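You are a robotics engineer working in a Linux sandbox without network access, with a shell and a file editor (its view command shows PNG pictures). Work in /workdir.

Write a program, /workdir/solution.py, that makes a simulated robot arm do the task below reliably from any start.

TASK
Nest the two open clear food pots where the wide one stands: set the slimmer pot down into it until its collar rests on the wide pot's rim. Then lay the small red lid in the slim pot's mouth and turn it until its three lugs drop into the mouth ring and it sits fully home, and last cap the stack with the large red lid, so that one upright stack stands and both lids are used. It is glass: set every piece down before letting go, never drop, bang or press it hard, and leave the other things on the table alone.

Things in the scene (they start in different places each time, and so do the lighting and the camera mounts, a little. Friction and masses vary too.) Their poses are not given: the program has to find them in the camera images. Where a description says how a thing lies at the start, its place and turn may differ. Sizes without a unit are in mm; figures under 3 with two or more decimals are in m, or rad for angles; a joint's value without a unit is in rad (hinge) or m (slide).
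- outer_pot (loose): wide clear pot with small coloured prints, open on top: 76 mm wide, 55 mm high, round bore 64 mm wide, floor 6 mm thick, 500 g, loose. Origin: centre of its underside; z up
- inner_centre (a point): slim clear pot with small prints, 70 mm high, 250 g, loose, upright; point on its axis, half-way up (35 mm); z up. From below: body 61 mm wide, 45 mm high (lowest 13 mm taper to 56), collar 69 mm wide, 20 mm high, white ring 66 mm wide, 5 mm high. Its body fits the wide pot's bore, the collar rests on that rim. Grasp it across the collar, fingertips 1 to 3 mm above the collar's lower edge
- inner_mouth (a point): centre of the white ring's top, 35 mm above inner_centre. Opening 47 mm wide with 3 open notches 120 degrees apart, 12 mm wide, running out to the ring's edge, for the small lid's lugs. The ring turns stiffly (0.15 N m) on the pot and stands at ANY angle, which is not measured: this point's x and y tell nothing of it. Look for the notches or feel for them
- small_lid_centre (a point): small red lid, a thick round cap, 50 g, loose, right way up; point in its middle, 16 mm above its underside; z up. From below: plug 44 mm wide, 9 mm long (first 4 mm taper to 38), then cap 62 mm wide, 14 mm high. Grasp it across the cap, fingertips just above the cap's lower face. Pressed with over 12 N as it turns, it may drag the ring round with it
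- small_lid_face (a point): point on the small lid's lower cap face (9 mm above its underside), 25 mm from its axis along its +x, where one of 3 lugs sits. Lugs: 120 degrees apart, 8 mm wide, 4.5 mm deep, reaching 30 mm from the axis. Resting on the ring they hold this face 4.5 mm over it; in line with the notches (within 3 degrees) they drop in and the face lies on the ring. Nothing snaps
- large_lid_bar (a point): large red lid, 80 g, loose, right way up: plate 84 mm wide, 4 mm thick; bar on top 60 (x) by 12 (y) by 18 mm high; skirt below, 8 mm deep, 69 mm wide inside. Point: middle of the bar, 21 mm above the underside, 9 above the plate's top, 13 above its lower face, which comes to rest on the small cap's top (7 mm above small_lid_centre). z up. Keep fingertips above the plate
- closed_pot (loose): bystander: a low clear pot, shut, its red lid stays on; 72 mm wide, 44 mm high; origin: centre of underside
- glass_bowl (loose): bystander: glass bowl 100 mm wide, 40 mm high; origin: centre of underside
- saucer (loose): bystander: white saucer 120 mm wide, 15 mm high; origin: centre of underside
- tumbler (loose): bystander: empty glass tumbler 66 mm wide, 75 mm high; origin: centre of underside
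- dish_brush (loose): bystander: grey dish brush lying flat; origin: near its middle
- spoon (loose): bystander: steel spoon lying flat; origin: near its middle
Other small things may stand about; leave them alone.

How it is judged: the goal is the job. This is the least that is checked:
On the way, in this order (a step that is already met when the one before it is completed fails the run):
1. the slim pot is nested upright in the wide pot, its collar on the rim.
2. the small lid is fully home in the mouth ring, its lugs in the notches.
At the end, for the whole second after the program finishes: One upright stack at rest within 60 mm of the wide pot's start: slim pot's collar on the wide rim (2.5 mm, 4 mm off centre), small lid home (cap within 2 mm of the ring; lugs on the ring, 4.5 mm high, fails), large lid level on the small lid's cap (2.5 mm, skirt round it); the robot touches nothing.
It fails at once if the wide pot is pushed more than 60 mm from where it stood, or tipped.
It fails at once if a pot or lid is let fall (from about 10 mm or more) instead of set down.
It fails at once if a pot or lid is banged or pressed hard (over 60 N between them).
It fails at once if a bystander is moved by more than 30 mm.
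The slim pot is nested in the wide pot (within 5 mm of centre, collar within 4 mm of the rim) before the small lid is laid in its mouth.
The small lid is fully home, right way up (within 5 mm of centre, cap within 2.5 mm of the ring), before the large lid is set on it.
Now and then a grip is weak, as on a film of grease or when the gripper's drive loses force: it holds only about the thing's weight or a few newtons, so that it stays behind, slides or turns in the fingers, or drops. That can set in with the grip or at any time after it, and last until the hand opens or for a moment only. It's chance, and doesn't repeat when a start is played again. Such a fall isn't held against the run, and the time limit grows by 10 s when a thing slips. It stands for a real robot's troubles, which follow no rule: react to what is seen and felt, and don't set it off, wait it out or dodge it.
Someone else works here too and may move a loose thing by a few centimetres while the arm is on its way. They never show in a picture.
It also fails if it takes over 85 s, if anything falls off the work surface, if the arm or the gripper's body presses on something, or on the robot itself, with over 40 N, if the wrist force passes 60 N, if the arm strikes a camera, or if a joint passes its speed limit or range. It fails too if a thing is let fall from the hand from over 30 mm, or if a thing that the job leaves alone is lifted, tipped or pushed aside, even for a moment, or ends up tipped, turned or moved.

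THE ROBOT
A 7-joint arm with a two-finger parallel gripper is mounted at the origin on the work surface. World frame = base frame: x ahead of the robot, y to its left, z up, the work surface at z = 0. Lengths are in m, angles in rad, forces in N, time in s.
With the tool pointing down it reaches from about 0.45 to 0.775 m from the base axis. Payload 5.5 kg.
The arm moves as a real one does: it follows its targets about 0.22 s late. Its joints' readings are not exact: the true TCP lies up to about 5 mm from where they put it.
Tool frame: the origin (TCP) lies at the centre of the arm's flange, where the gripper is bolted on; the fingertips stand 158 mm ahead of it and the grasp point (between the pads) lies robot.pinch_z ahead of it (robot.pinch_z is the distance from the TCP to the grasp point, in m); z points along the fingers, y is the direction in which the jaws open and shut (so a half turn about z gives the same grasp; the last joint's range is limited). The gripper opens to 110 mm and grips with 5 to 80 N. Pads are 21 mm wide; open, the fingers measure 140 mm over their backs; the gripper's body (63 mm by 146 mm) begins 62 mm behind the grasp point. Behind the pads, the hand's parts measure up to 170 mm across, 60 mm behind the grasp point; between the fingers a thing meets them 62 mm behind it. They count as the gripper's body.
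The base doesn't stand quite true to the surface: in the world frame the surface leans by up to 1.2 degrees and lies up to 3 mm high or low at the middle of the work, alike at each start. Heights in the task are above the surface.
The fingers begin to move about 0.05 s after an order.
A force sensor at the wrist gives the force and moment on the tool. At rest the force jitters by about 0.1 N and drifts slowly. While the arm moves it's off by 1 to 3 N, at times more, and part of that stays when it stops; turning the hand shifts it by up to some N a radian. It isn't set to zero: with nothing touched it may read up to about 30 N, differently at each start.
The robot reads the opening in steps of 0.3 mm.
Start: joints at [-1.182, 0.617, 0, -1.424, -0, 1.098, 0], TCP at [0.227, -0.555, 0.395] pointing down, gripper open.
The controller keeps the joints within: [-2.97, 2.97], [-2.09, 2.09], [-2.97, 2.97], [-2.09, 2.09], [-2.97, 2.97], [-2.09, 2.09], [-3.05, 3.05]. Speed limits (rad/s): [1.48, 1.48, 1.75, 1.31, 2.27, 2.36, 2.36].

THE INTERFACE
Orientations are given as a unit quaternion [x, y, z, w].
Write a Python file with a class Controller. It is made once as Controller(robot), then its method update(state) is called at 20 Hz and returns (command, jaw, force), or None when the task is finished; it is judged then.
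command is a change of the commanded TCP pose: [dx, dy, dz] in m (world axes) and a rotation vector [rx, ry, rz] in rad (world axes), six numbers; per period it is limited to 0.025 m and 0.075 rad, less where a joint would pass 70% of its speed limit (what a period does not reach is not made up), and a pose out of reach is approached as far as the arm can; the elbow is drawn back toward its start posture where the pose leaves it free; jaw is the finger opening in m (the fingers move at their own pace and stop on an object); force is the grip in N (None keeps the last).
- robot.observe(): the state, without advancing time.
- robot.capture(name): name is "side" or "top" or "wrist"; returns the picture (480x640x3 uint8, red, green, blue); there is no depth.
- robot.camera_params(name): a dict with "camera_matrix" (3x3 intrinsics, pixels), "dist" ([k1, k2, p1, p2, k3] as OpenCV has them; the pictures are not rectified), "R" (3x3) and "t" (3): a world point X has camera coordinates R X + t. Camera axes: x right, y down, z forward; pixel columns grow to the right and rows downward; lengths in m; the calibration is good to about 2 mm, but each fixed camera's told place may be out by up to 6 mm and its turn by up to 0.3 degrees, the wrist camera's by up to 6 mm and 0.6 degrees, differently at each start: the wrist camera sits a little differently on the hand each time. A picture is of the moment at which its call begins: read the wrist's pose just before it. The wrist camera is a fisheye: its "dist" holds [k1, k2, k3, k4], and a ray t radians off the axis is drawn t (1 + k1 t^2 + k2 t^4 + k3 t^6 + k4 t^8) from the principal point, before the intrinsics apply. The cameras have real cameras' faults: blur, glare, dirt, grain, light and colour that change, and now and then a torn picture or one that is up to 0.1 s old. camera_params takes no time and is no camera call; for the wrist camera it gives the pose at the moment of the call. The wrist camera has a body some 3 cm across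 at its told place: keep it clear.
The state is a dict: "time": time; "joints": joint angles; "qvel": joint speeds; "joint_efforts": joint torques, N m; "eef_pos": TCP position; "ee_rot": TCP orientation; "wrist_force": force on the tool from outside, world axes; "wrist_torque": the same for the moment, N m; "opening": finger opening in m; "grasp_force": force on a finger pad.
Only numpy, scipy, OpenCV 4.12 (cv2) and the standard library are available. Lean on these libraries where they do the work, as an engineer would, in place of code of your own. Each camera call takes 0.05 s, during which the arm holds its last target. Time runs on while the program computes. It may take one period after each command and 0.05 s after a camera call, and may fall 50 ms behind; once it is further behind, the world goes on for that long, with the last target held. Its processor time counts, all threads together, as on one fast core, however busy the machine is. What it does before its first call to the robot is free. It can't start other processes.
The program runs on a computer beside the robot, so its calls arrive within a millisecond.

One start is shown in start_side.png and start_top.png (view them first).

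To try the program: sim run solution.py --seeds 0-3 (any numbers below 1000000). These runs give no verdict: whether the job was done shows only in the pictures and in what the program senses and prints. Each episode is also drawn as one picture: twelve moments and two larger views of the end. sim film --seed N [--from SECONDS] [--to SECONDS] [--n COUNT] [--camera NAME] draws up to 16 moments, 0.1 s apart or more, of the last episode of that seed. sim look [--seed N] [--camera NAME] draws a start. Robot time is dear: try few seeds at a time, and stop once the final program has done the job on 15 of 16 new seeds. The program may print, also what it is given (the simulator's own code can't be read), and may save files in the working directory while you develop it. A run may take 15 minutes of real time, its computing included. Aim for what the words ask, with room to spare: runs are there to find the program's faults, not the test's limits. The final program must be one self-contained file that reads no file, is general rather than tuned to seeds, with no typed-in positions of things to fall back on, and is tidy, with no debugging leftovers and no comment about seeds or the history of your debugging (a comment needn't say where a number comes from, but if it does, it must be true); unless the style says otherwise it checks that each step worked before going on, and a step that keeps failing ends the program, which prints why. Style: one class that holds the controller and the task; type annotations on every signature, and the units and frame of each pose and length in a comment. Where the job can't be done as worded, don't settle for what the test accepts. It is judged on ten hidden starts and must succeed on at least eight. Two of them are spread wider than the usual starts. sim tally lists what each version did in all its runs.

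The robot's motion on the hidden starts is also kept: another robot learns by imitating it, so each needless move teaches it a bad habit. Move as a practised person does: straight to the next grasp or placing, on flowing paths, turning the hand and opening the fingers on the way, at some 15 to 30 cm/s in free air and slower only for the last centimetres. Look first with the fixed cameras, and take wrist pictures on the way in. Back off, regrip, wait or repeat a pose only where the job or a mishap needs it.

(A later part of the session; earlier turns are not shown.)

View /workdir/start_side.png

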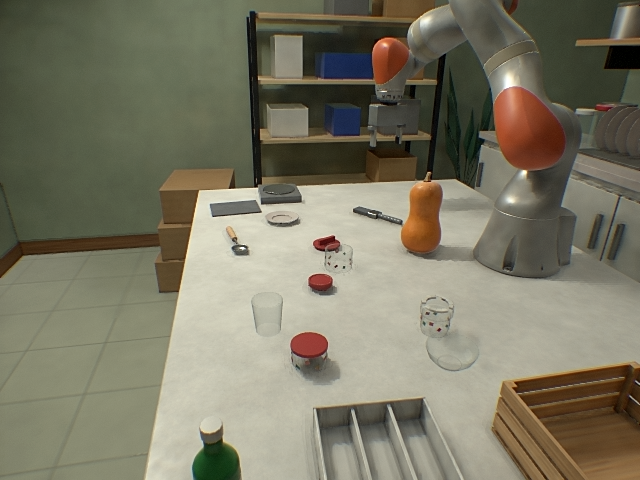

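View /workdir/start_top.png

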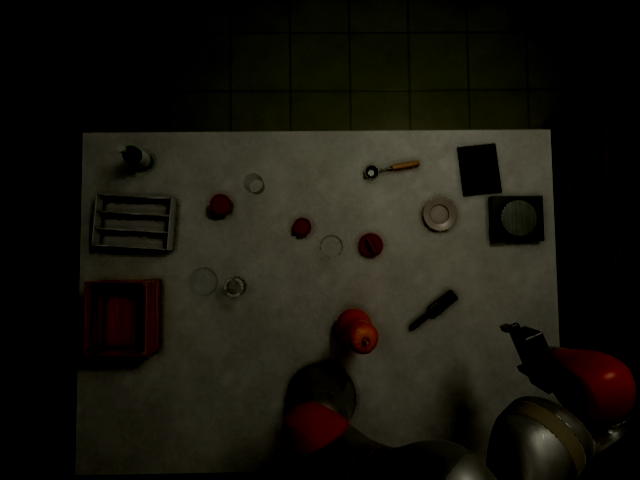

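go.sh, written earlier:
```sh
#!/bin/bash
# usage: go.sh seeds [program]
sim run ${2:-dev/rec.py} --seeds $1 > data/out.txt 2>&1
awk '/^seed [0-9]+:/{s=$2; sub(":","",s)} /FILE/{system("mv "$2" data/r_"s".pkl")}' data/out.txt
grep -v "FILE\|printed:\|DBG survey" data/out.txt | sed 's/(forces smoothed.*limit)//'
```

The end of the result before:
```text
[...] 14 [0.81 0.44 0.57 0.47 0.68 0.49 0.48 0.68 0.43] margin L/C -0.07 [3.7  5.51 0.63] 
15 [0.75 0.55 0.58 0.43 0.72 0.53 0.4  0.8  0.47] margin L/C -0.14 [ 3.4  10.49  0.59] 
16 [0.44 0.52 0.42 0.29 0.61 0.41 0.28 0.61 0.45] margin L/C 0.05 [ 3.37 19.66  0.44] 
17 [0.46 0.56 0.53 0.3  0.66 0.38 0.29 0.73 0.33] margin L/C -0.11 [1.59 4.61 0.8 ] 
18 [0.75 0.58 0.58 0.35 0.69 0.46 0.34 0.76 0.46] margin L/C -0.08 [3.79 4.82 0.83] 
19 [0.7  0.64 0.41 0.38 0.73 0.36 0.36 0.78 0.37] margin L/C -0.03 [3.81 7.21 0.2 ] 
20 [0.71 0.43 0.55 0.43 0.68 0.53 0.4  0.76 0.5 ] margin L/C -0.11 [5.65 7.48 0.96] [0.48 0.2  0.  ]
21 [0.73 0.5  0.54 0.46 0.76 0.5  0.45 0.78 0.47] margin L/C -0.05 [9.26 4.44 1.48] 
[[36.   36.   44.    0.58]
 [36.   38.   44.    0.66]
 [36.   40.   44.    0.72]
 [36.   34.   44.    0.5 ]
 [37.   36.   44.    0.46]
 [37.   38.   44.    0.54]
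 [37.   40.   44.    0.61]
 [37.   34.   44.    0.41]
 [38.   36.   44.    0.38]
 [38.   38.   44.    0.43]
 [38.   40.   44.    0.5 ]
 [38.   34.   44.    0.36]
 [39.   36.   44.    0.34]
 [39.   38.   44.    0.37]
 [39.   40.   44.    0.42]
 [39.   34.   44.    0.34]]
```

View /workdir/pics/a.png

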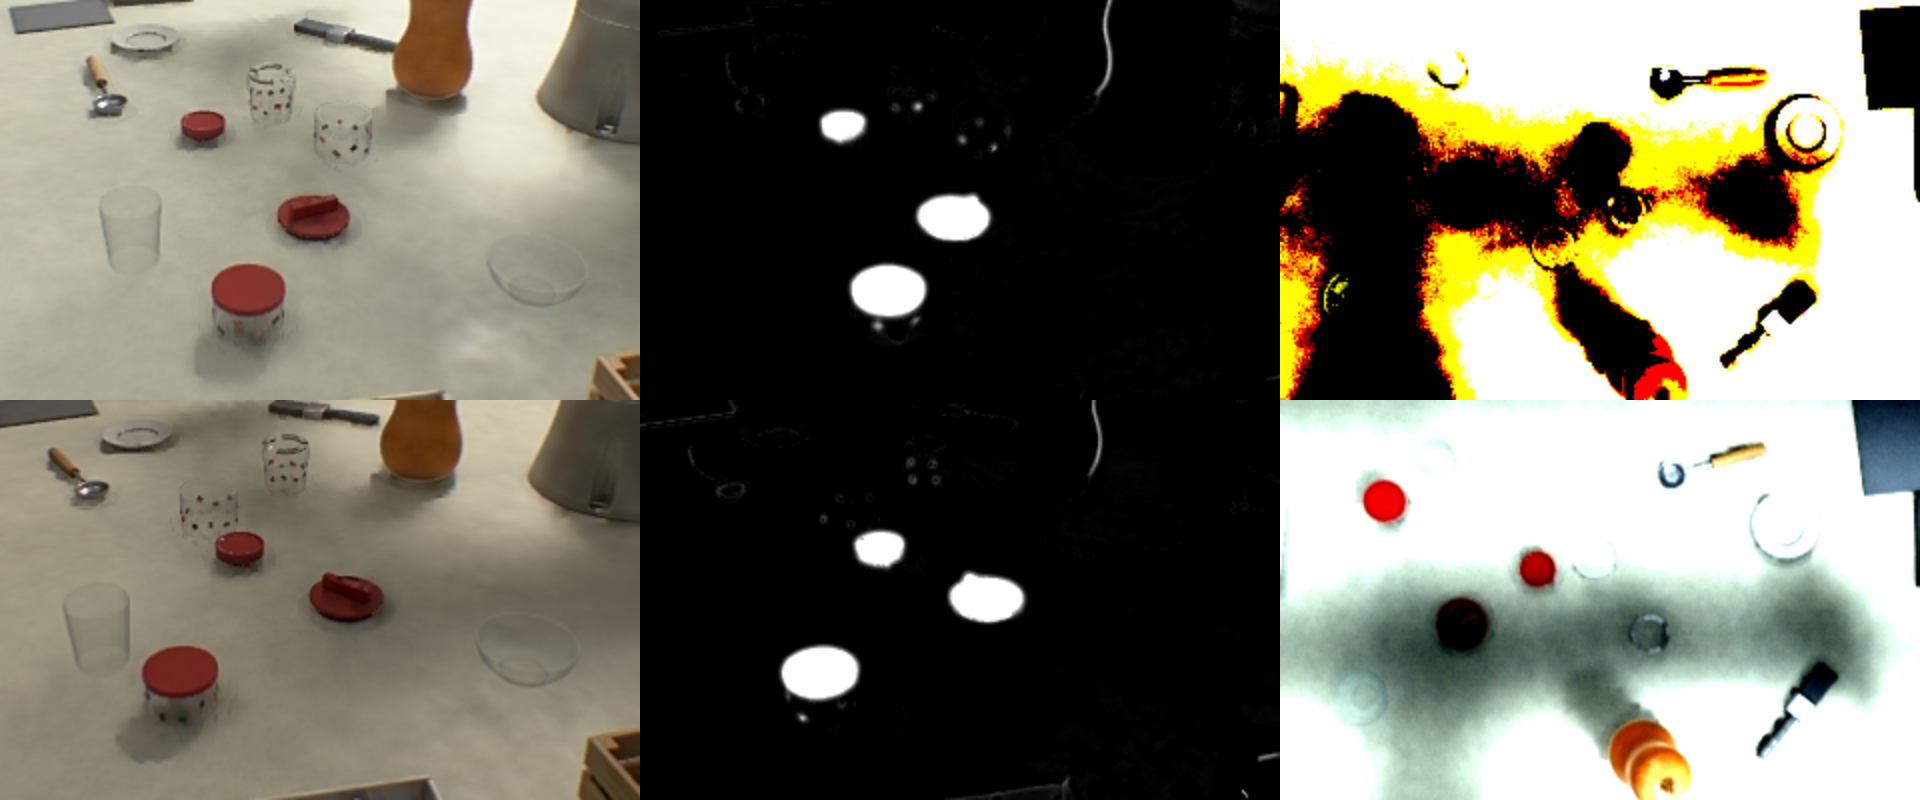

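```bash
cd /workdir; cat > /tmp/e5.py <<'E'
import sys; sys.path.insert(0,'/workdir/dev')
from ed import Ed
e=Ed()
e.r('"closed": (0.037, 0.036, 0.044)','"closed": (0.0355, 0.041, 0.044)')
e.r('"closed": (0.037, 0.044)','"closed": (0.036, 0.044)')
e.r('''            options[name] = self._peaks(from_side, from_top)
''','''            options[name] = self._peaks(from_side, from_top)
            if name in ("large", "closed"):  # alike in outline, but the closed pot's lid is smooth
                relief = cv2.blur(self._on_grid(side_relief, side, DISCS[name][2] + 0.003), (13, 13))
                for peak in options[name]:
                    rough = np.clip(np.log(relief[peak.cell] / 0.025 + 1e-3), -1.5, 1.0)
                    peak.score += 0.12 * rough * (1 if name == "large" else -1)
''')
e.r('''        options, yaws = {}, {}
''','''        side_relief = np.abs(cv2.Laplacian(cv2.GaussianBlur(np.log(side_view[..., 0] + 10), (0, 0), 0.8), -1))
        options, yaws = {}, {}
''')
e.r("piece.yaw = self._bar_yaw(top_view[..., 0], top, piece.pos)","""view, camera = (side_view, side) if peak.shift is None else (top_view, top)
                piece.yaw, _ = self._find_bar(view[..., 0], camera, piece.pos)""")
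e.r('''    def _bar_yaw(self, red: Array, camera: Camera, pos: Array, hidden: Array | None = None) -> float:
        """The direction (rad, table frame) of the longest straight edges on the large lid at pos (m, table frame)."""''','''    def _find_bar(self, red: Array, camera: Camera, pos: Array, hidden: Array | None = None) -> tuple[float, float]:
        """The direction (rad) and contrast of the longest straight edges on a large lid at pos (m), table frame."""''')
e.r('''            scores.append(np.sum(np.nansum(np.diff(turned[14:51, 8:57], axis=0), 1) ** 2))''','''            scores.append(np.var(np.nansum(np.diff(turned[14:51, 8:57], axis=0), 1) / 49))''')
e.r("np.radians(angles))) / 2)","np.radians(angles))) / 2), float(np.sqrt(max(scores)))")
e.r('''                    pose[3] = self._bar_yaw(picture[..., 0].astype(np.float32), camera, pose[:3], hidden)
''','''                    pose[3], contrast = self._find_bar(picture[..., 0].astype(np.float32), camera, pose[:3], hidden)
                    if contrast < 0.008:  # no bar: the closed pot's lid, or a poor view
                        continue
''')
e.save()
E
python3 /tmp/e5.py; cat > dev/side2.py <<'E'
import sys; sys.path.insert(0,'dev')
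from show import *
import io,contextlib
for sd in range(22):
    d=pickle.load(open(f'data/s_{sd}.pkl','rb')); R=[]
    for black in (0,1):
        if black: d['top']=(d['top'][0],[d['top'][1][0]*0])
        c=S.Controller(Fake(d)); c._sense(d['st']); b=io.StringIO()
        with contextlib.redirect_stdout(b): ok=c._survey(list(S.SIZES))
        R.append((np.array([p.pos[:2] for p in c.pieces.values()]),c.pieces['large'].yaw))
    print(sd,ok,np.linalg.norm(R[0][0]-R[1][0],axis=1)*1e3,'%.0f'%np.degrees(c._wrap(2*(R[0][1]-R[1][1]))/2), 'gaps',np.sort(S.pdist(R[0][0]))[:2]*1e3, R[0][0][3]*1e3)
# bar contrast in recorded wrist frames, and on smooth red lids (the small lid's centre stands in for none)
for sd in (0,1,2,3,4,5,11):
    D=load(sd); c=S.Controller(None); c.eye=D['eye']; o=[]
    for d in D['ims']:
        if 'watch' not in d or 'large' not in d['watch']: continue
        im=np.load(d['file']); c.opening=d['opening']; h=c._hand_mask(); cam=c._moved(c.eye,d['R'],d['pos']); P=d['pieces']['large']
        p=c._fit_disc('large',cam,c._red_outlines(c._chroma(im),h),np.r_[P['pos'][:2],P['level'],0,0],np.array([.05,.05,.004,1,1e-4]),.075)
        if p is not None: y,k=c._find_bar(im[...,0].astype(np.float32),cam,p[:3],h); o.append(f'{np.degrees(y):.0f}/{k*1e3:.0f}')
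    print(sd,*o[:22])
E
python3 dev/side2.py
```

```bash
cd /workdir; cat > dev/ba.py <<'E'
import sys; sys.path.insert(0,'dev')
from show import *
from scipy.optimize import least_squares
np.set_printoptions(precision=2)
# residuals of the print model in recorded frames, against the viewing angle
for n in ('slim','wide'):
  V=[]
  for sd in sys.argv[1:]:
    D=load(sd); c=S.Controller(None); c.eye=D['eye']; pc=c._new_piece(n)
    for d in D['ims']:
        if 'fits' not in d or np.linalg.norm(d['vel'])>.13 and not (n=='slim' and d['held']==n): continue
        for nm,held,p,k in d['fits']:
            if nm!=n or p is None or k<6: continue
            c.opening=d['opening']; B=c._print_blobs(c._chroma(np.load(d['file'])),c._hand_mask()); cam=c.eye if held else c._moved(c.eye,d['R'],d['pos'])
            X=pc.prints@c._axes(p).T+p[:3]; U=c._project(cam,X); g=np.linalg.norm(U[:,None]-B[:,:2],axis=2)+99*(pc.colours[:,None]!=B[:,2]); ok=g.min(1)<4
            nr=(pc.prints*[1,1,0])@c._axes(p).T; nr/=np.linalg.norm(nr,axis=1)[:,None]; v=cam.centre-X; v/=np.linalg.norm(v,axis=1)[:,None]
            p=p.copy(); p[4]=0
            V.append((cam,p,np.flatnonzero(ok),B[g.argmin(1)[ok],:2],(nr*v).sum(1)[ok]))
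  V=V[::max(1,len(V)//70)]
  def model(x): a=np.arange(11)*2*np.pi/11+x[12:23]; return np.c_[x[0]*np.cos(a),x[0]*np.sin(a),x[1:12]]
  x0=np.r_[S.PRINTS[n][0],S.PRINTS[n][1],np.zeros(11)]
  def res(x,raw=False):
    M=model(x); o=[(c._project(cam,M[i]@c._turn(q[3]).T+q[:3])-u) for (cam,p,i,u,f),q in zip(V,x[23:].reshape(-1,4))]
    if raw: return o
    return np.r_[np.concatenate(o).ravel()/.5,(x[0]-x0[0])/1e-5,(x[1:12]-x0[1:12])/1e-3,x[12:23]/.005]
  s=least_squares(res,np.r_[x0,np.ravel([v[1][:4] for v in V])],x_scale=1e-3,loss='soft_l1',max_nfev=12)
  print(n,len(V),'dh',(s.x[1:12]-x0[1:12])*1e3,'da',s.x[12:23]*1e3*x0[0]); print('   h',np.round(s.x[1:12]*1e3,1).tolist())
  r=np.linalg.norm(np.concatenate(res(s.x,True)),axis=1); f=np.concatenate([v[4] for v in V])
  for a in np.arange(-.6,.4,.1):
    m=(f>=a)&(f<a+.1)
    if m.any(): print(f'   facing {a:.1f} n{m.sum()} med {np.median(r[m]):.2f} p90 {np.percentile(r[m],90):.2f}')
E
python3 dev/ba.py 1 5 11
```

```text
0 True [12.4 12.4 12.4 12.4 12.4] 2 gaps [111.  125.2] [585.5 -87. ]
1 True [6.3 6.3 6.3 6.3 6.3] 12 gaps [101.8 180.1] [ 541.5 -172. ]
2 True [14.1 14.1 14.1 14.1 14.1] -1 gaps [164.6 168.8] [573.  213.5]
3 True [7.1 7.1 7.1 7.1 7.1] -3 gaps [191.7 203.4] [521.5 258. ]
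4 True [13.4 13.4 13.4 16.8 13.4] -29 gaps [100.  176.8] [ 514.  -264.5]
5 True [8.2 8.2 8.2 8.2 8.2] 1 gaps [164.5 191.2] [610.5 -50.5]
6 True [12.6 12.6 12.6 12.6 12.6] 1 gaps [136.9 145.5] [451. 148.]
7 True [10.8 10.8 10.8 10.8 10.8] -3 gaps [175.5 191.6] [456.  187.5]
8 True [0. 0. 0. 0. 0.] 0 gaps [115.6 137.7] [532.5 192.5]
9 True [18.  18.  23.1 20.5 18. ] -5 gaps [ 99.9 161.3] [690.  82.]
10 True [14.1 14.1 14.1 14.1 14.1] 0 gaps [102.8 203.4] [525.5 161. ]
11 True [10.2 10.2 10.2 10.2 10.2] 14 gaps [120.2 146.2] [ 440. -107.]
12 True [2.8 2.8 2.8 2.8 2.8] -3 gaps [122.1 131.1] [ 575.5 -114.5]
13 True [5.7 5.7 5.7 5.7 5.7] -2 gaps [146.5 205.5] [611.5   3.5]
14 True [6.3 6.3 6.3 6.3 6.3] 0 gaps [106.1 117.6] [564.  255.5]
15 True [8. 8. 8. 8. 8.] -1 gaps [127.5 160.2] [640. -48.]
16 True [8.9 8.9 8.9 8.9 8.9] 31 gaps [124.1 148.5] [ 494.5 -214. ]
17 True [4.5 4.5 4.5 4.5 4.5] 11 gaps [117.  143.7] [ 488.5 -208. ]
18 True [14.1 14.1 14.1 14.1 14.1] 19 gaps [197.8 217.8] [ 608. -164.]
19 True [5.7 5.7 5.7 5.7 5.7] -8 gaps [147.1 180.3] [ 386.  -266.5]
20 True [9.2 9.2 9.2 9.2 9.2] 15 gaps [102.  159.6] [481.5 198. ]
21 True [10.8 10.8 10.8 10.8 10.8] -0 gaps [141.  154.8] [556.5 130. ]
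0 -6/14 -7/18 -7/49 -7/56 -6/56 -6/63 -8/66 -6/72 -6/71 -7/68 -6/65 -7/58 -7/53 -7/50 -7/48 -7/48 -9/82 -8/55
1 -60/32 -60/63 -60/64 -60/72 -61/79 -61/89 -62/98 -62/96
2 -6/14 -16/18 -17/31 -16/42 -16/51 -16/56 -16/63 -16/70 -16/71 -17/56 -17/41 -14/30 -16/33 -17/31
3 -73/74 -74/79 -74/92 -74/94 -75/73 -75/69 -76/69 -75/70 -76/57 -77/65 -77/64
4 90/2 48/30 48/72 49/79 49/82 48/78 48/71 48/74 48/70 48/73 48/75
5 24/21 23/27 22/33 23/49 23/45 23/57 24/62 25/59 25/47 25/48 26/84 26/56
11 86/53 86/53 86/54 85/52 84/41 86/14 86/32 86/54 86/66 90/77 86/80 86/78 84/71 85/71
```

```text
slim 39 dh [-0.51  0.45  0.32  0.73  0.51  0.1  -0.51 -1.7   0.32 -0.18 -0.24] da [-0.04  0.27  0.08 -0.21 -0.19 -0.47 -0.5   0.19  0.57  0.02  0.1 ]
   h [20.5, 27.8, 21.3, 24.0, 34.3, 24.0, 22.5, 17.4, 29.7, 26.2, 32.1]
   facing -0.6 n60 med 0.76 p90 2.07
   facing -0.5 n52 med 0.38 p90 0.75
   facing -0.4 n60 med 0.49 p90 2.32
   facing -0.3 n14 med 0.39 p90 0.95
   facing -0.2 n16 med 0.66 p90 1.14
   facing -0.1 n9 med 1.55 p90 2.37
   facing -0.0 n20 med 0.88 p90 1.74
   facing 0.1 n23 med 0.69 p90 2.82
   facing 0.2 n76 med 0.45 p90 1.10
wide 22 dh [-0.33 -0.21  0.14  0.16 -0.53 -2.    0.07  0.19  0.57  0.85  0.19] da [-0.15  0.19  0.16  0.09  0.03 -0.18  0.22 -0.22 -0.22 -0.01  0.03]
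   h [19.0, 16.3, 20.4, 17.2, 13.3, 23.0, 28.4, 13.7, 21.8, 12.7, 22.0]
   facing -0.6 n2 med 0.66 p90 0.74
   facing -0.5 n14 med 0.73 p90 1.14
   facing -0.4 n9 med 0.43 p90 1.58
   facing -0.3 n8 med 0.85 p90 1.89
   facing -0.2 n12 med 0.48 p90 2.00
   facing -0.1 n16 med 0.60 p90 1.54
   facing -0.0 n35 med 0.37 p90 1.17
   facing 0.1 n37 med 0.46 p90 1.10
   facing 0.2 n2 med 0.71 p90 0.77
```

```bash
cd /workdir; cat > /tmp/e6.py <<'E'
import sys; sys.path.insert(0,'/workdir/dev')
from ed import Ed
e=Ed()
e.r("if contrast < 0.008:","if contrast < 0.012:")
e.r("0.01 if self.held in PRINTS else 1e-4","0.004 if self.held in PRINTS else 1e-4")
e.r("deque(maxlen=8)","deque(maxlen=10)")
e.fn('_lower','''
    def _lower(self, expected: float, limit: float, touch: float = 2.2) -> Steps:
        """Lower the hand until it feels a contact of touch (N), expected at one height, or reaches the limit.

        Both are heights of the fingertips (m, table frame). Returns the force reading (N) of the free hand.
        """
        goal = np.r_[self.ref[:2], limit, self.ref[3]]
        slow = 0  # periods
        while True:
            slow = slow + 1 if abs(self.velocity[2]) < 0.012 else 0
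            zero = float(np.median(list(self.lift_forces)[:-3]))
            rises = np.array(self.lift_forces)[-3:] - zero
            # In a weak grip the piece slides up the pads, and the force stays low but steady.
            if rises[-1] > (touch if slow else 5.0) or slow > 6 and rises.min() > 0.4 * touch:
                self.ref[2], self.ref_rate[:] = self.pos[2], 0.0
                return zero
            if self.pos[2] < limit + 0.0004 or not self._is_gripped():
                return zero
            yield from self._steer(goal, np.clip(6.0 * (self.ref[2] - expected - 0.0006), TOUCH_SPEED, 0.07))
''')
e.r("(rate or self.time < since + 1.5)","(rate or self.time < since + 1.0)")
e.r('''            slim.level = slim.pos[2]
''','''            slim.level = slim.pos[2]
        elif name == "small":
            self.rise = error[2]
''')
e.r("seat = wide.pos[2] + move.seat - self.offset[2]","seat = wide.pos[2] + self.rise + move.seat - self.offset[2]")
e.r("np.r_[self.top, move.entry + 0.002]","np.r_[self.top, self.rise + move.entry + 0.002]")
e.r("np.r_[self.top, MOVES[name].seat]","np.r_[self.top, self.rise + MOVES[name].seat]")
e.r("        self.watch: list[str]","        self.rise = 0.0  # m by which the stack's top is seen above its nominal height\n        self.watch: list[str]")
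e.r('''        self.pieces[name].level = self.pieces["wide"].level
''','''        piece = self.pieces[name]
        if piece.seen < self.time - 4.0 and piece.level < 0.005 and name != self.last_held:
            piece.absent.append(piece.pos[:2])
        piece.level = self.pieces["wide"].level
''')
e.r("sightings=0, seen=-np.inf)","sightings=0, seen=-np.inf, absent=[])")
e.r("        doubt (m) is that of pos;","        absent lists places (m, table frame) where the wrist camera did not find it.\n        doubt (m) is that of pos;")
e.r("if piece.seen < self.time - 4.0 and piece.level < 0.005 and name != self.last_held:","if piece.seen == -np.inf:  # never seen from close by: the fixed cameras took something else for it")
e.r('''            if name in ("large", "closed"):''','''            for peak, place in product(options[name], self.pieces[name].absent):
                peak.score -= 0.6 * (np.linalg.norm(peak.place - place) < 0.04)
            if name in ("large", "closed"):''')
e.save()
r=Ed('/workdir/dev/rec.py')
r.r("s.ims=[]; s.c=None","s.ims=[]; s.c=None; s.dir=f'/workdir/data/run_{os.getpid()}'; os.makedirs(s.dir); print('FILE',s.dir); s.n=0")
r.r("im=s.r.capture(n); s.ims.append(dict(name=n,im=im,","im=s.r.capture(n); np.save(f'{s.dir}/{len(s.ims)}.npy',im); s.ims.append(dict(name=n,")
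i=r.s.index("        if out is None or st")
r.s=r.s[:i]+"""        with open(s.px.dir+'/log.pkl','ab') as f: pickle.dump((s.log[-1],s.px.ims[s.px.n:],s.eye),f)
        s.px.n=len(s.px.ims)
        return out
"""
r.save()
r=Ed('/workdir/dev/show.py')
r.r("    D=pickle.load(open(f'data/r_{sd}/log.pkl','rb'))\n","""    f=open(f'data/r_{sd}/log.pkl','rb'); D=pickle.load(f)
    if isinstance(D,tuple):
        f.seek(0); D=dict(log=[],ims=[])
        try:
            while True: l,i,D['eye']=pickle.load(f); D['log'].append(l); D['ims']+=i
        except (EOFError,pickle.UnpicklingError): pass
""")
r.save()
E
python3 /tmp/e6.py; dev/go.sh 8,9,12,13,14,17; python3 dev/plot.py 8 9 12 13 14 17
```

View /workdir/pics/b.png

```text
seed 8: ran (21.79 s, 0.19 s of it while the program computed)
  peaks : {'wrist_N': 19.53, 'joint_speed': 0.55}; upsets: ['inner_pot was moved 16 mm at 2.5 s']
    DBG touch slim 2.4680016998132257 [ -0.094  -0.254 -49.103] [-0.122 -0.254 -0.34 ] 0.0026699065326376984 [447.457  33.606  -2.461]
    DBG seated slim [-1.206  0.023  0.14 ] 2 [192.064 191.793] 2
    DBG touch small -1.0059902700330081 [ -0.352  -0.148 -14.826] [-0.338 -0.148 -1.992] 5.7233685358792516e-06 [448.17   33.296   0.24 ]
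    DBG drop at 13.0417 0.2881102428615908 1.0842505516854155 [4.419 3.797 3.507 2.672]
    DBG turned -1.0604955535300915
    DBG seated small [-0.242 -0.233 -0.648] 2 [189.481 191.181] 4
    DBG touch large -0.9418736662421962 [  0.19   -0.188 -18.022] [ 0.124 -0.188 -0.747] -2.236836042108268e-06 [448.31   33.213   0.571]
    DBG seated large [ 0.175  0.513 -0.942] 2 [189.481 191.614] 4
    The stack is complete after 20.5 s.
seed 9: ran (25.05 s, 0.2 s of it while the program computed)
  peaks : {'wrist_N': 11.68, 'joint_speed': 0.5}; upsets: ['inner_pot was moved 22 mm at 3.6 s']
    DBG touch slim -0.8652836524620511 [ -0.27    0.131 -48.268] [-0.306  0.131  0.594] 0.003959581255878121 [585.347 -59.519  -0.007]
    DBG seated slim [ 0.692 -0.12  -1.226] 2 [292.722 342.893] 2
    DBG touch small -0.06445874239173477 [ -0.145  -0.195 -12.832] [-0.166 -0.195 -0.039] 1.003709046270819e-05 [584.594 -59.208  -0.697]
    DBG drop at 16.45 1.6077274385763838 0.7202037823635905 [4.691 4.178 3.765 2.938]
    DBG turned -0.23759096906061927
    DBG seated small [-0.223  0.65  -0.245] 2 [293.123 342.856] 4
    DBG touch large -0.022513154261105672 [ -0.273   0.162 -18.418] [-0.297  0.162 -1.217] -9.386814253255544e-06 [584.281 -59.89   -0.599]
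    DBG seated large [-0.023  0.124 -0.341] 2 [293.123 343.593] 4
    The stack is complete after 23.8 s.
seed 12: ran (32.72 s, 0.23 s of it while the program computed)
  peaks : {'wrist_N': 18.24, 'joint_speed': 0.46}
    DBG touch slim 0.015711654824918098 [  0.467  -0.11  -48.427] [ 0.438 -0.11   0.266] -0.00847060903776636 [486.667 127.374  -0.296]
    DBG seated slim [ 0.116 -0.004 -0.19 ] 2 [312.125 179.321] 2
    DBG touch small -1.008851872198027 [ -0.573  -0.263 -14.282] [-0.581 -0.263 -1.527] 5.094325607154503e-07 [486.382 127.57   -0.54 ]
    DBG drop at 13.625 0.0003920754928937731 -0.03725590525662659 [7.586 6.429 5.699 5.156]
    DBG drop at 18.175 1.8981657182806626 0.4657130771776097 [5.241 4.28  3.814 2.051]
    DBG turned -2.8183462185199515
    DBG seated small [-0.688  0.343 -0.043] 2 [312.125 179.754] 2
    DBG seated large [  88.704 -249.771  -85.772] 2 [312.125 179.937] 2
    27.4 s, large lid: it slid in the fingers.
    DBG touch large 1.8498823247990182 [  0.393   0.083 -15.153] [0.378 0.083 2.094] -6.555871108197365e-06 [486.507 127.468  -0.561]
    DBG seated large [-0.717 -0.771 -0.655] 2 [312.125 177.946] 2
    The stack is complete after 31.4 s.
seed 13: ran (26.16 s, 0.21 s of it while the program computed)
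  peaks : {'wrist_N': 11.07, 'joint_speed': 0.42}; upsets: ['inner_pot was moved 32 mm at 3.7 s']
    DBG touch slim -2.6970401222023987 [ -0.519  -0.071 -48.781] [-0.523 -0.071 -0.064] 0.01100099604567833 [524.161 123.545   2.338]
    DBG seated slim [ 1.069 -0.394 -0.781] 2 [280.436 241.107] 2
    DBG touch small -0.7234430350431809 [ -0.06   -0.132 -13.261] [-0.103 -0.132 -0.376] 8.063276981116103e-06 [523.15  123.889  -0.601]
    DBG turned 3.510946847606722
    DBG seated small [ 0.012 -0.362  4.241] 2 [280.646 240.64 ] 4
    16.2 s, small lid: it lies [ 0.  -0.4  4.2] mm from its seat.
    DBG touch small -0.3620197762213839 [ -0.045   0.    -12.462] [0. 0. 0.] 0.0 [523.18  124.239  -0.635]
    DBG drop at 17.9583 0.3977868071687499 1.019442986463007 [4.235 3.679 3.859 2.927]
    DBG turned -0.3931195608963961
    DBG seated small [-0.404 -0.172 -0.6  ] 2 [281.657 241.106] 6
    DBG touch large 0.4984172937348291 [ -0.387  -0.123 -18.268] [-0.379 -0.123 -0.972] -1.0459074860549054e-05 [522.884 123.97   -0.674]
    DBG seated large [-0.363 -0.375  0.046] 2 [281.657 241.638] 6
    The stack is complete after 24.9 s.
seed 14: ran (23.11 s, 0.26 s of it while the program computed)
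  peaks : {'wrist_N': 8.85, 'joint_speed': 0.46}
    DBG touch slim -0.036814063701678945 [  0.189  -0.23  -47.38 ] [ 0.204 -0.23   1.347] 0.006009634637803276 [601.43  -28.001  -0.464]
    DBG seated slim [-0.027 -0.276  0.339] 2 [180.039 324.338] 2
    DBG touch small -0.2549899489222851 [  0.103  -0.064 -13.057] [ 0.075 -0.064 -0.314] -1.0295786285066923e-05 [601.411 -27.931  -0.606]
    DBG drop at 13.7 0.5902864314627434 -0.2210026163223433 [4.333 3.581 3.244 1.686]
    DBG turned -0.37051654527940625
    DBG seated small [ 0.118  0.455 -0.193] 2 [178.78  323.557] 4
    DBG touch large -0.2371486258688632 [  0.031   0.036 -17.588] [ 0.014  0.036 -0.367] -5.027969422746156e-06 [601.471 -28.341  -0.692]
    DBG seated large [-0.276  0.084 -0.209] 2 [178.78  324.155] 4
    The stack is complete after 21.8 s.
seed 17: ran (25.18 s, 0.18 s of it while the program computed)
  peaks : {'wrist_N': 11.98, 'joint_speed': 0.38}
    DBG touch slim -1.1479003163051145 [  0.103   0.04  -48.569] [0.086 0.04  0.255] 0.002753432114981709 [455.189 -97.859   0.198]
    DBG seated slim [ 0.987 -0.264  1.095] 2 [278.235 287.547] 2
    DBG touch small -1.2011248420198406 [  0.052   0.027 -12.474] [-0.008  0.027  0.365] 9.474500340894697e-06 [454.679 -97.778   0.598]
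    DBG drop at 16.9833 -1.5527401900590043 1.3133502198786484 [5.229 4.984 4.521 3.483]
    DBG turned -1.1050445391682928
    DBG seated small [ 0.116 -0.387 -1.179] 2 [278.976 287.042] 4
    DBG touch large -0.5194556371189013 [  0.042  -0.077 -23.483] [ 0.007 -0.077 -1.249] -1.3394772073707515e-05 [454.594 -97.392   0.637]
    DBG seated large [ 0.007 -0.007 -0.595] 2 [278.976 286.55 ] 4
    The stack is complete after 23.9 s.
6 run
```

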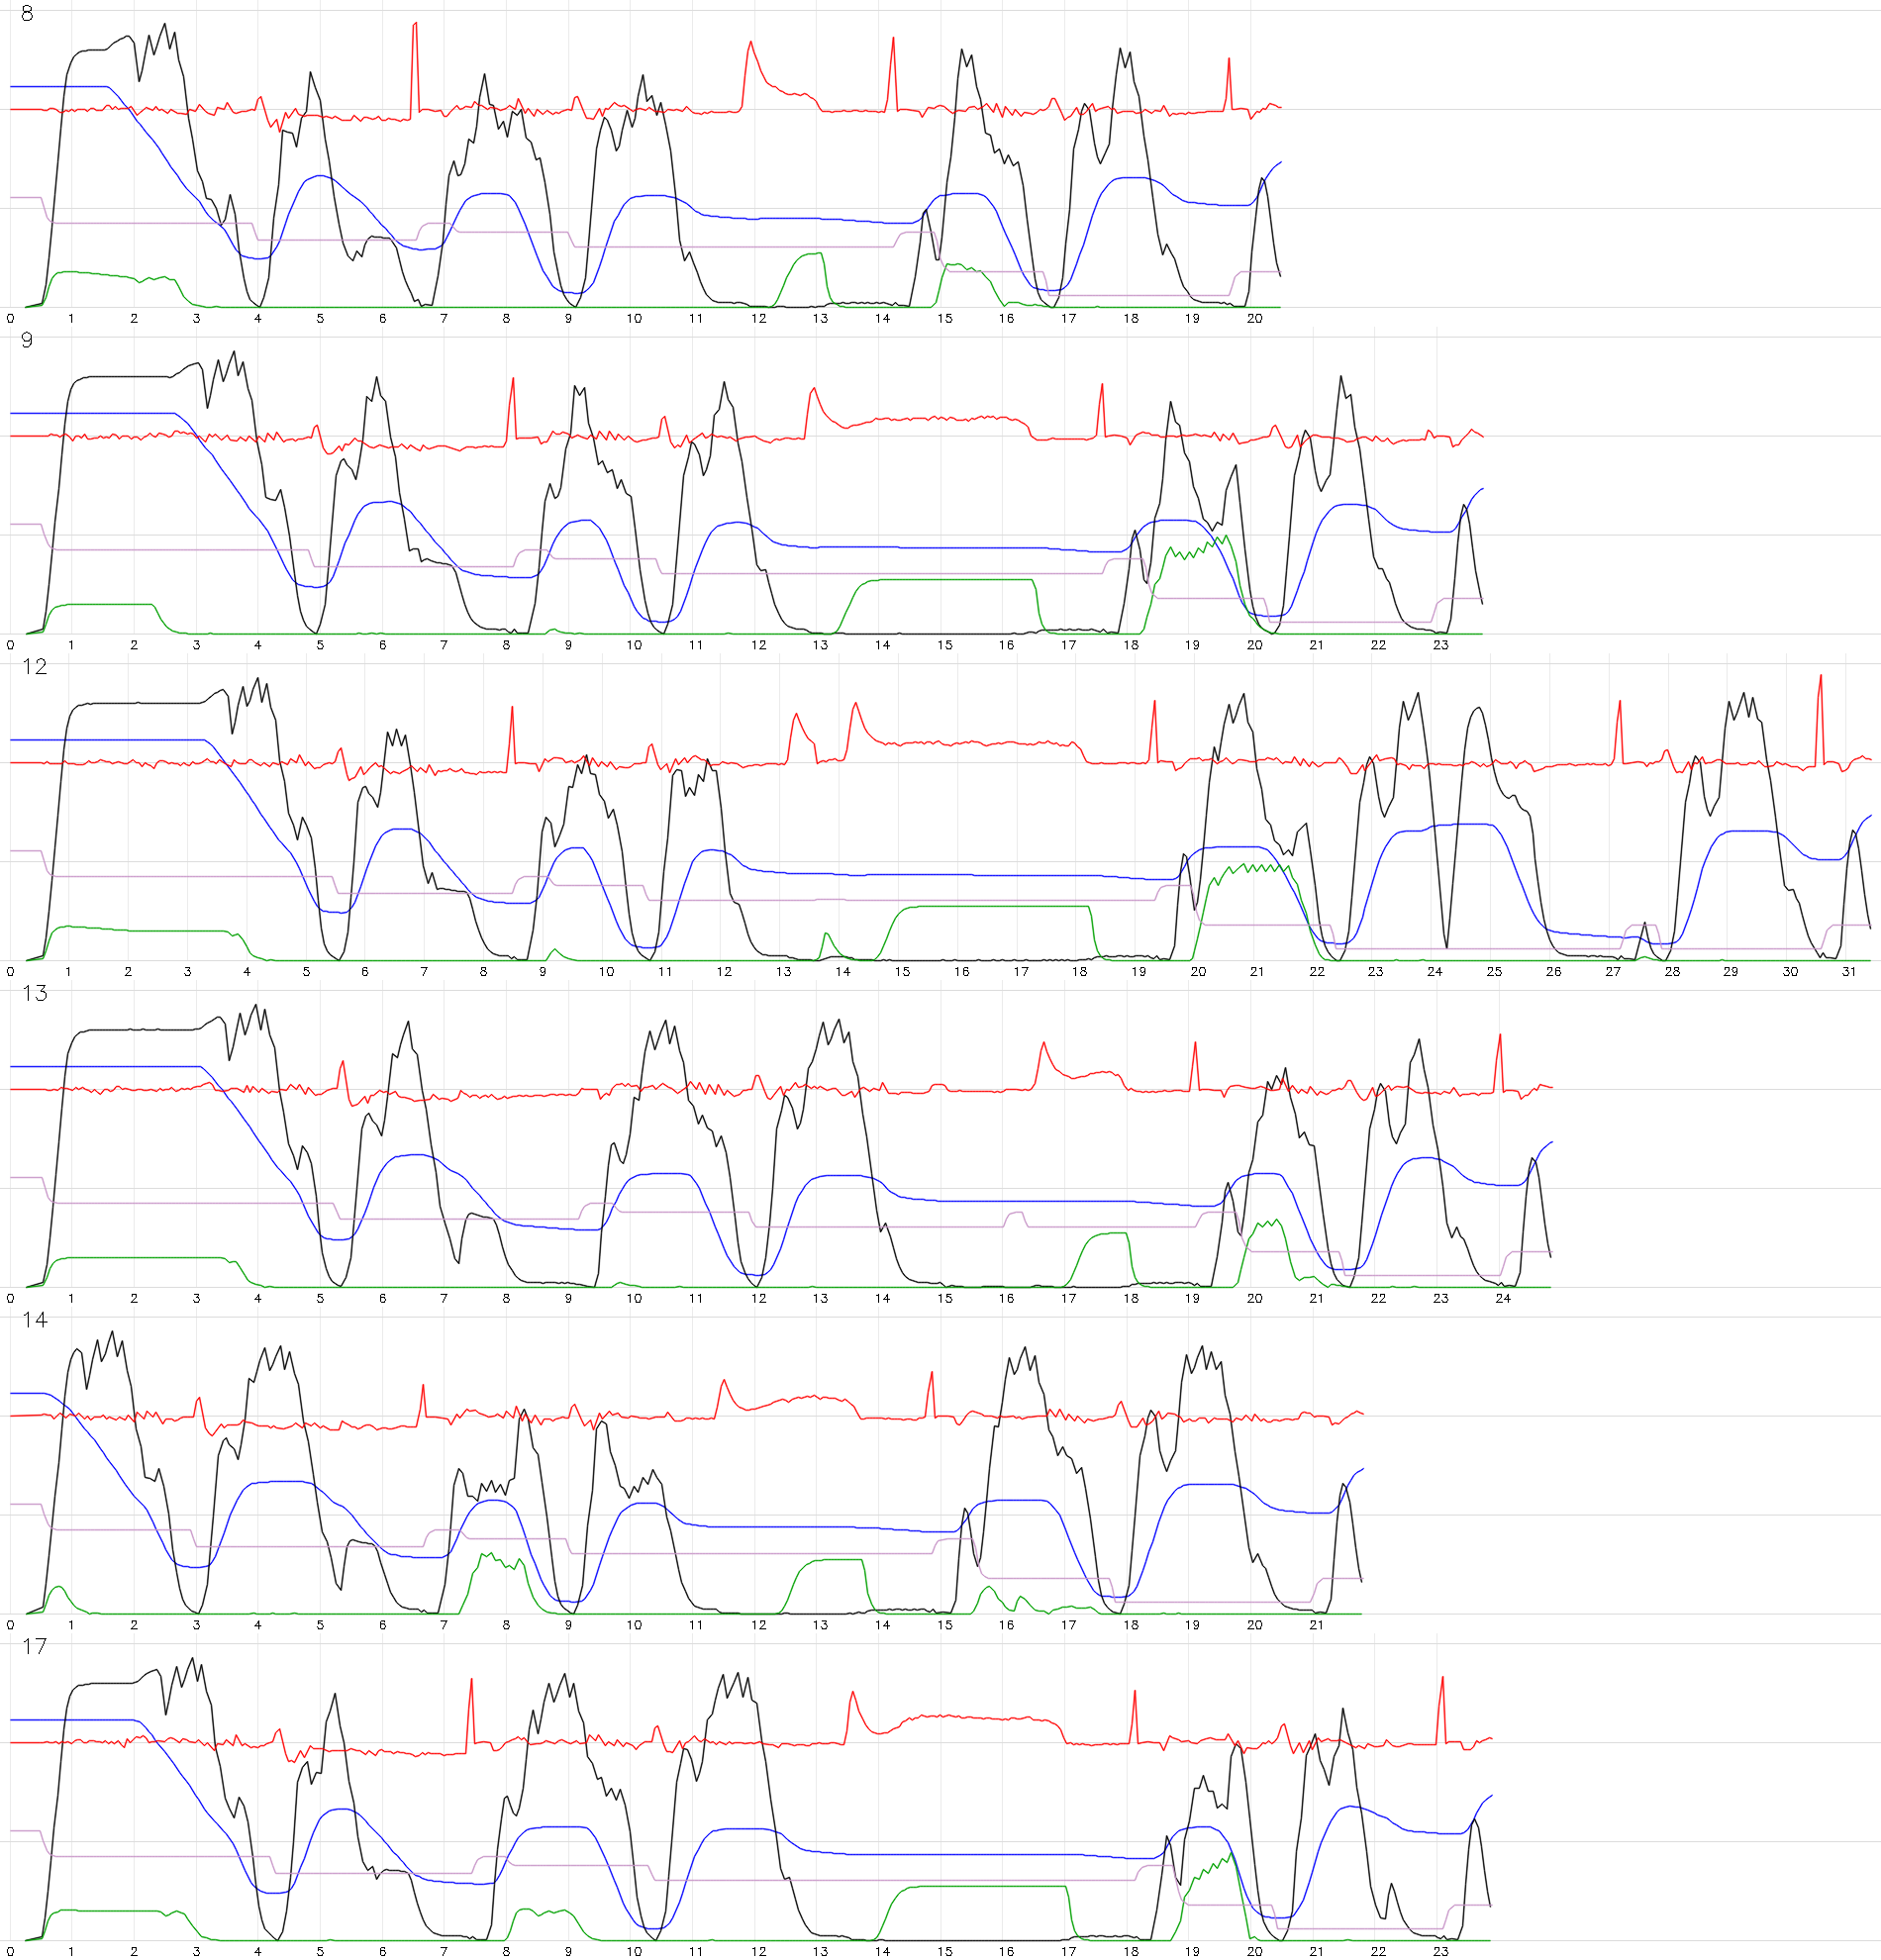

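```bash
cd /workdir; python3 dev/show.py 12 28 32; python3 dev/show.py 12 22 24.5; python3 dev/tr.py 12 22.3 24.5 | awk 'NR%3==0'; cat > dev/weak.py <<'E'
import sys; sys.path.insert(0,'dev')
from show import *
for sd in sys.argv[1:]:
    L=load(sd)['log']; print(sd,[(round(l['time'],1),l['held'],round(l['grasp_force'],1)) for a,l in zip(L,L[1:]) if l['held'] and abs(l['grasp_force']-a['grasp_force'])>.3 and a['held']], 'lost cmd',max(np.linalg.norm(l['sent']-l['eef_pos']) for l in L if l['ph'].endswith('_open/_steer') and l['opening']>l['jaw']-.003).round(4))
E
python3 dev/weak.py 1 5 11 8 9 12 13 14 17
```

View /workdir/pics/a.png

```text
28.23 [ 574.7 -121.9   27.4] v100 large(H) [  0.1  -0.2 -17.6   0.   -0. ] n0 | wide - => [486.7 127.5  -0.6] 0.8 cpu0.020
28.48 [ 575.3 -122.    72.7] v207 large(H) [ -0.1  -0.2 -17.8   0.   -0. ] n0 | wide - => [486.7 127.5  -0.6] 0.8 cpu0.015
28.73 [ 574.7 -116.3  114.8] v146 large(H) [ -0.1  -0.3 -17.9   0.   -0. ] n0 | wide [485.8 126.2  -0.5 178.6   0. ] n4 => [486.7 127.4  -0.6] 0.8 cpu0.028
28.98 [569.6 -74.7 129.5] v235 large(H) [  0.1  -0.5 -16.7   0.   -0. ] n0 | wide [485.8 126.1  -0.5 179.7  -0. ] n12 => [486.6 127.3  -0.6] 0.9 cpu0.023
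29.23 [555.6 -12.5 131.1] v259 large(H) [  0.1  -0.6 -16.6   0.   -0. ] n0 | wide [485.7 126.1  -0.2 180.6   0. ] n11 => [486.6 127.3  -0.6] 0.9 cpu0.024
29.38 [543.1  24.9 131.2] v246 large(H) [  0.1  -0.5 -16.7   0.   -0. ] n0 | wide [486.1 126.6  -0.3 180.2   0. ] n9 => [486.6 127.3  -0.6] 0.9 cpu0.023
29.52 [527.9  60.5 131.2] v244 large(H) [  0.1  -0.3 -16.4   0.   -0. ] n0 | wide [486.2 127.9  -0.6 179.3   0. ] n5 => [486.6 127.3  -0.6] 1.0 cpu0.028
29.68 [511.8  90.7 131.2] v203 large(H) [  0.4   0.1 -15.2   0.   -0. ] n0 | wide - => [486.6 127.3  -0.6] 1.0 cpu0.031
29.82 [498.1 112.1 129.6] v145 large(H) [  0.8   0.6 -13.6   0.   -0. ] n0 | wide - => [486.6 127.3  -0.6] 1.0 cpu0.021
29.98 [489.5 123.6 125.3] v76 large(H) [ -0.   -0.3 -17.7   0.   -0. ] n0 | wide [486.2 128.1  -0.6 178.   -0. ] n4 => [486.5 127.5  -0.6] 0.9 cpu0.039
30.68 [485.7 127.4 101.8] v3 large [485.2 127.   84.8  11.3  -0. ] n0 => [485.2 127.   84.8] 0.5 cpu0.020
30.77 [485.7 127.5 102.1] v3 large [485.2 127.   84.7  11.4  -0. ] n0 => [485.2 127.   84.7] 0.4 cpu0.026
22.48 [ 574.9 -122.3   17.4] v0 large(H) [  0.1  -0.2 -17.9   0.   -0. ] n0 | wide - => [486.8 127.6  -0.6] 0.6 cpu0.022
22.73 [ 574.7 -122.3   28.2] v100 large(H) [  0.1  -0.2 -18.1   0.   -0. ] n0 | wide - => [486.8 127.6  -0.6] 0.6 cpu0.020
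22.98 [ 575.3 -122.3   73.4] v206 large(H) [ -0.   -0.2 -18.3   0.   -0. ] n0 | wide - => [486.8 127.6  -0.6] 0.6 cpu0.015
23.23 [ 574.8 -116.5  115.2] v145 large(H) [ -0.1  -0.3 -18.4   0.   -0. ] n0 | wide [486.  126.3  -0.6 178.4   0. ] n4 => [486.8 127.5  -0.6] 0.7 cpu0.028
23.48 [569.7 -75.  129.7] v235 large(H) [  0.1  -0.5 -23.8   0.    0. ] n0 | wide [485.7 126.5  -0.4 179.6  -0. ] n12 => [486.7 127.5  -0.6] 0.7 cpu0.025
23.73 [555.8 -12.8 131.2] v259 large(H) [  0.1  -0.5 -23.7   0.    0. ] n0 | wide [485.9 126.4  -0.4 180.    0. ] n9 => [486.7 127.5  -0.6] 0.8 cpu0.028
22.43 _place/_travel/_steer        [ 574.87 -122.31   17.43] ref 19.18 yaw 11.0/11.0 fz -0.95 [2.86 9.33] tz 0.070 op 12.0 g 15.0
22.62 _place/_travel/_steer        [ 574.75 -122.29   19.97] ref 39.74 yaw 11.0/11.0 fz -5.03 [3.02 8.63] tz 0.070 op 12.0 g 15.0
22.82 _place/_travel/_steer        [ 575.   -122.21   44.2 ] ref 82.69 yaw 11.0/11.0 fz -2.63 [3.8  8.47] tz 0.062 op 12.0 g 15.0
22.98 _place/_travel/_steer        [ 575.33 -122.28   73.36] ref 115.99 yaw 11.0/11.0 fz -2.28 [4.32 9.03] tz 0.075 op 12.0 g 15.0
23.18 _place/_travel/_steer        [ 575.16 -120.04  108.89] ref 129.00 yaw 11.0/11.0 fz -1.48 [2.94 7.87] tz 0.074 op 12.0 g 15.0
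23.38 _place/_travel/_steer        [572.67 -96.27 126.93] ref 131.05 yaw 11.0/11.0 fz -1.19 [3.94 6.53] tz 0.064 op 12.0 g 5.9
23.57 _place/_travel/_steer        [564.93 -49.28 130.73] ref 131.36 yaw 11.0/11.0 fz -2.87 [ 4.08 11.42] tz 0.060 op 11.7 g 15.0
23.73 _place/_put_back/_travel/_st [555.78 -12.82 131.24] ref 135.15 yaw 11.0/11.0 fz -2.98 [4.37 7.44] tz 0.081 op 11.7 g 15.0
23.93 _place/_put_back/_travel/_st [539.76  34.2  133.18] ref 137.12 yaw 11.0/11.0 fz -2.72 [ 3.07 10.55] tz 0.082 op 11.7 g 15.0
24.07 _place/_put_back/_travel/_st [531.57  56.67 136.24] ref 137.54 yaw 11.0/11.0 fz -2.71 [ 2.91 10.85] tz 0.082 op 11.7 g 15.0
24.23 _place/_put_back/_travel/_st [528.85  65.39 137.24] ref 137.63 yaw 11.0/11.0 fz -2.81 [ 2.31 10.16] tz 0.062 op 11.7 g 15.0
24.38 _place/_put_back/_travel/_st [532.36  59.88 137.54] ref 137.65 yaw 11.0/11.0 fz -2.85 [ 2.41 10.04] tz 0.065 op 11.7 g 15.0
1 [] lost cmd 0.0004
5 [(9.4, 'small', 13.7)] lost cmd 0.0007
11 [] lost cmd 0.0004
8 [] lost cmd 0.0007
9 [(20.5, 'large', 13.5), (20.6, 'large', 12.3)] lost cmd 0.0004
12 [(13.6, 'small', 8.4), (13.7, 'small', 3.4), (13.7, 'small', 3.1), (14.1, 'small', 15.0), (23.4, 'large', 5.9), (23.4, 'large', 15.0)] lost cmd 0.0004
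13 [] lost cmd 0.0003
14 [(18.1, 'large', 10.9), (18.1, 'large', 10.5)] lost cmd 0.0004
17 [] lost cmd 0.0003
```

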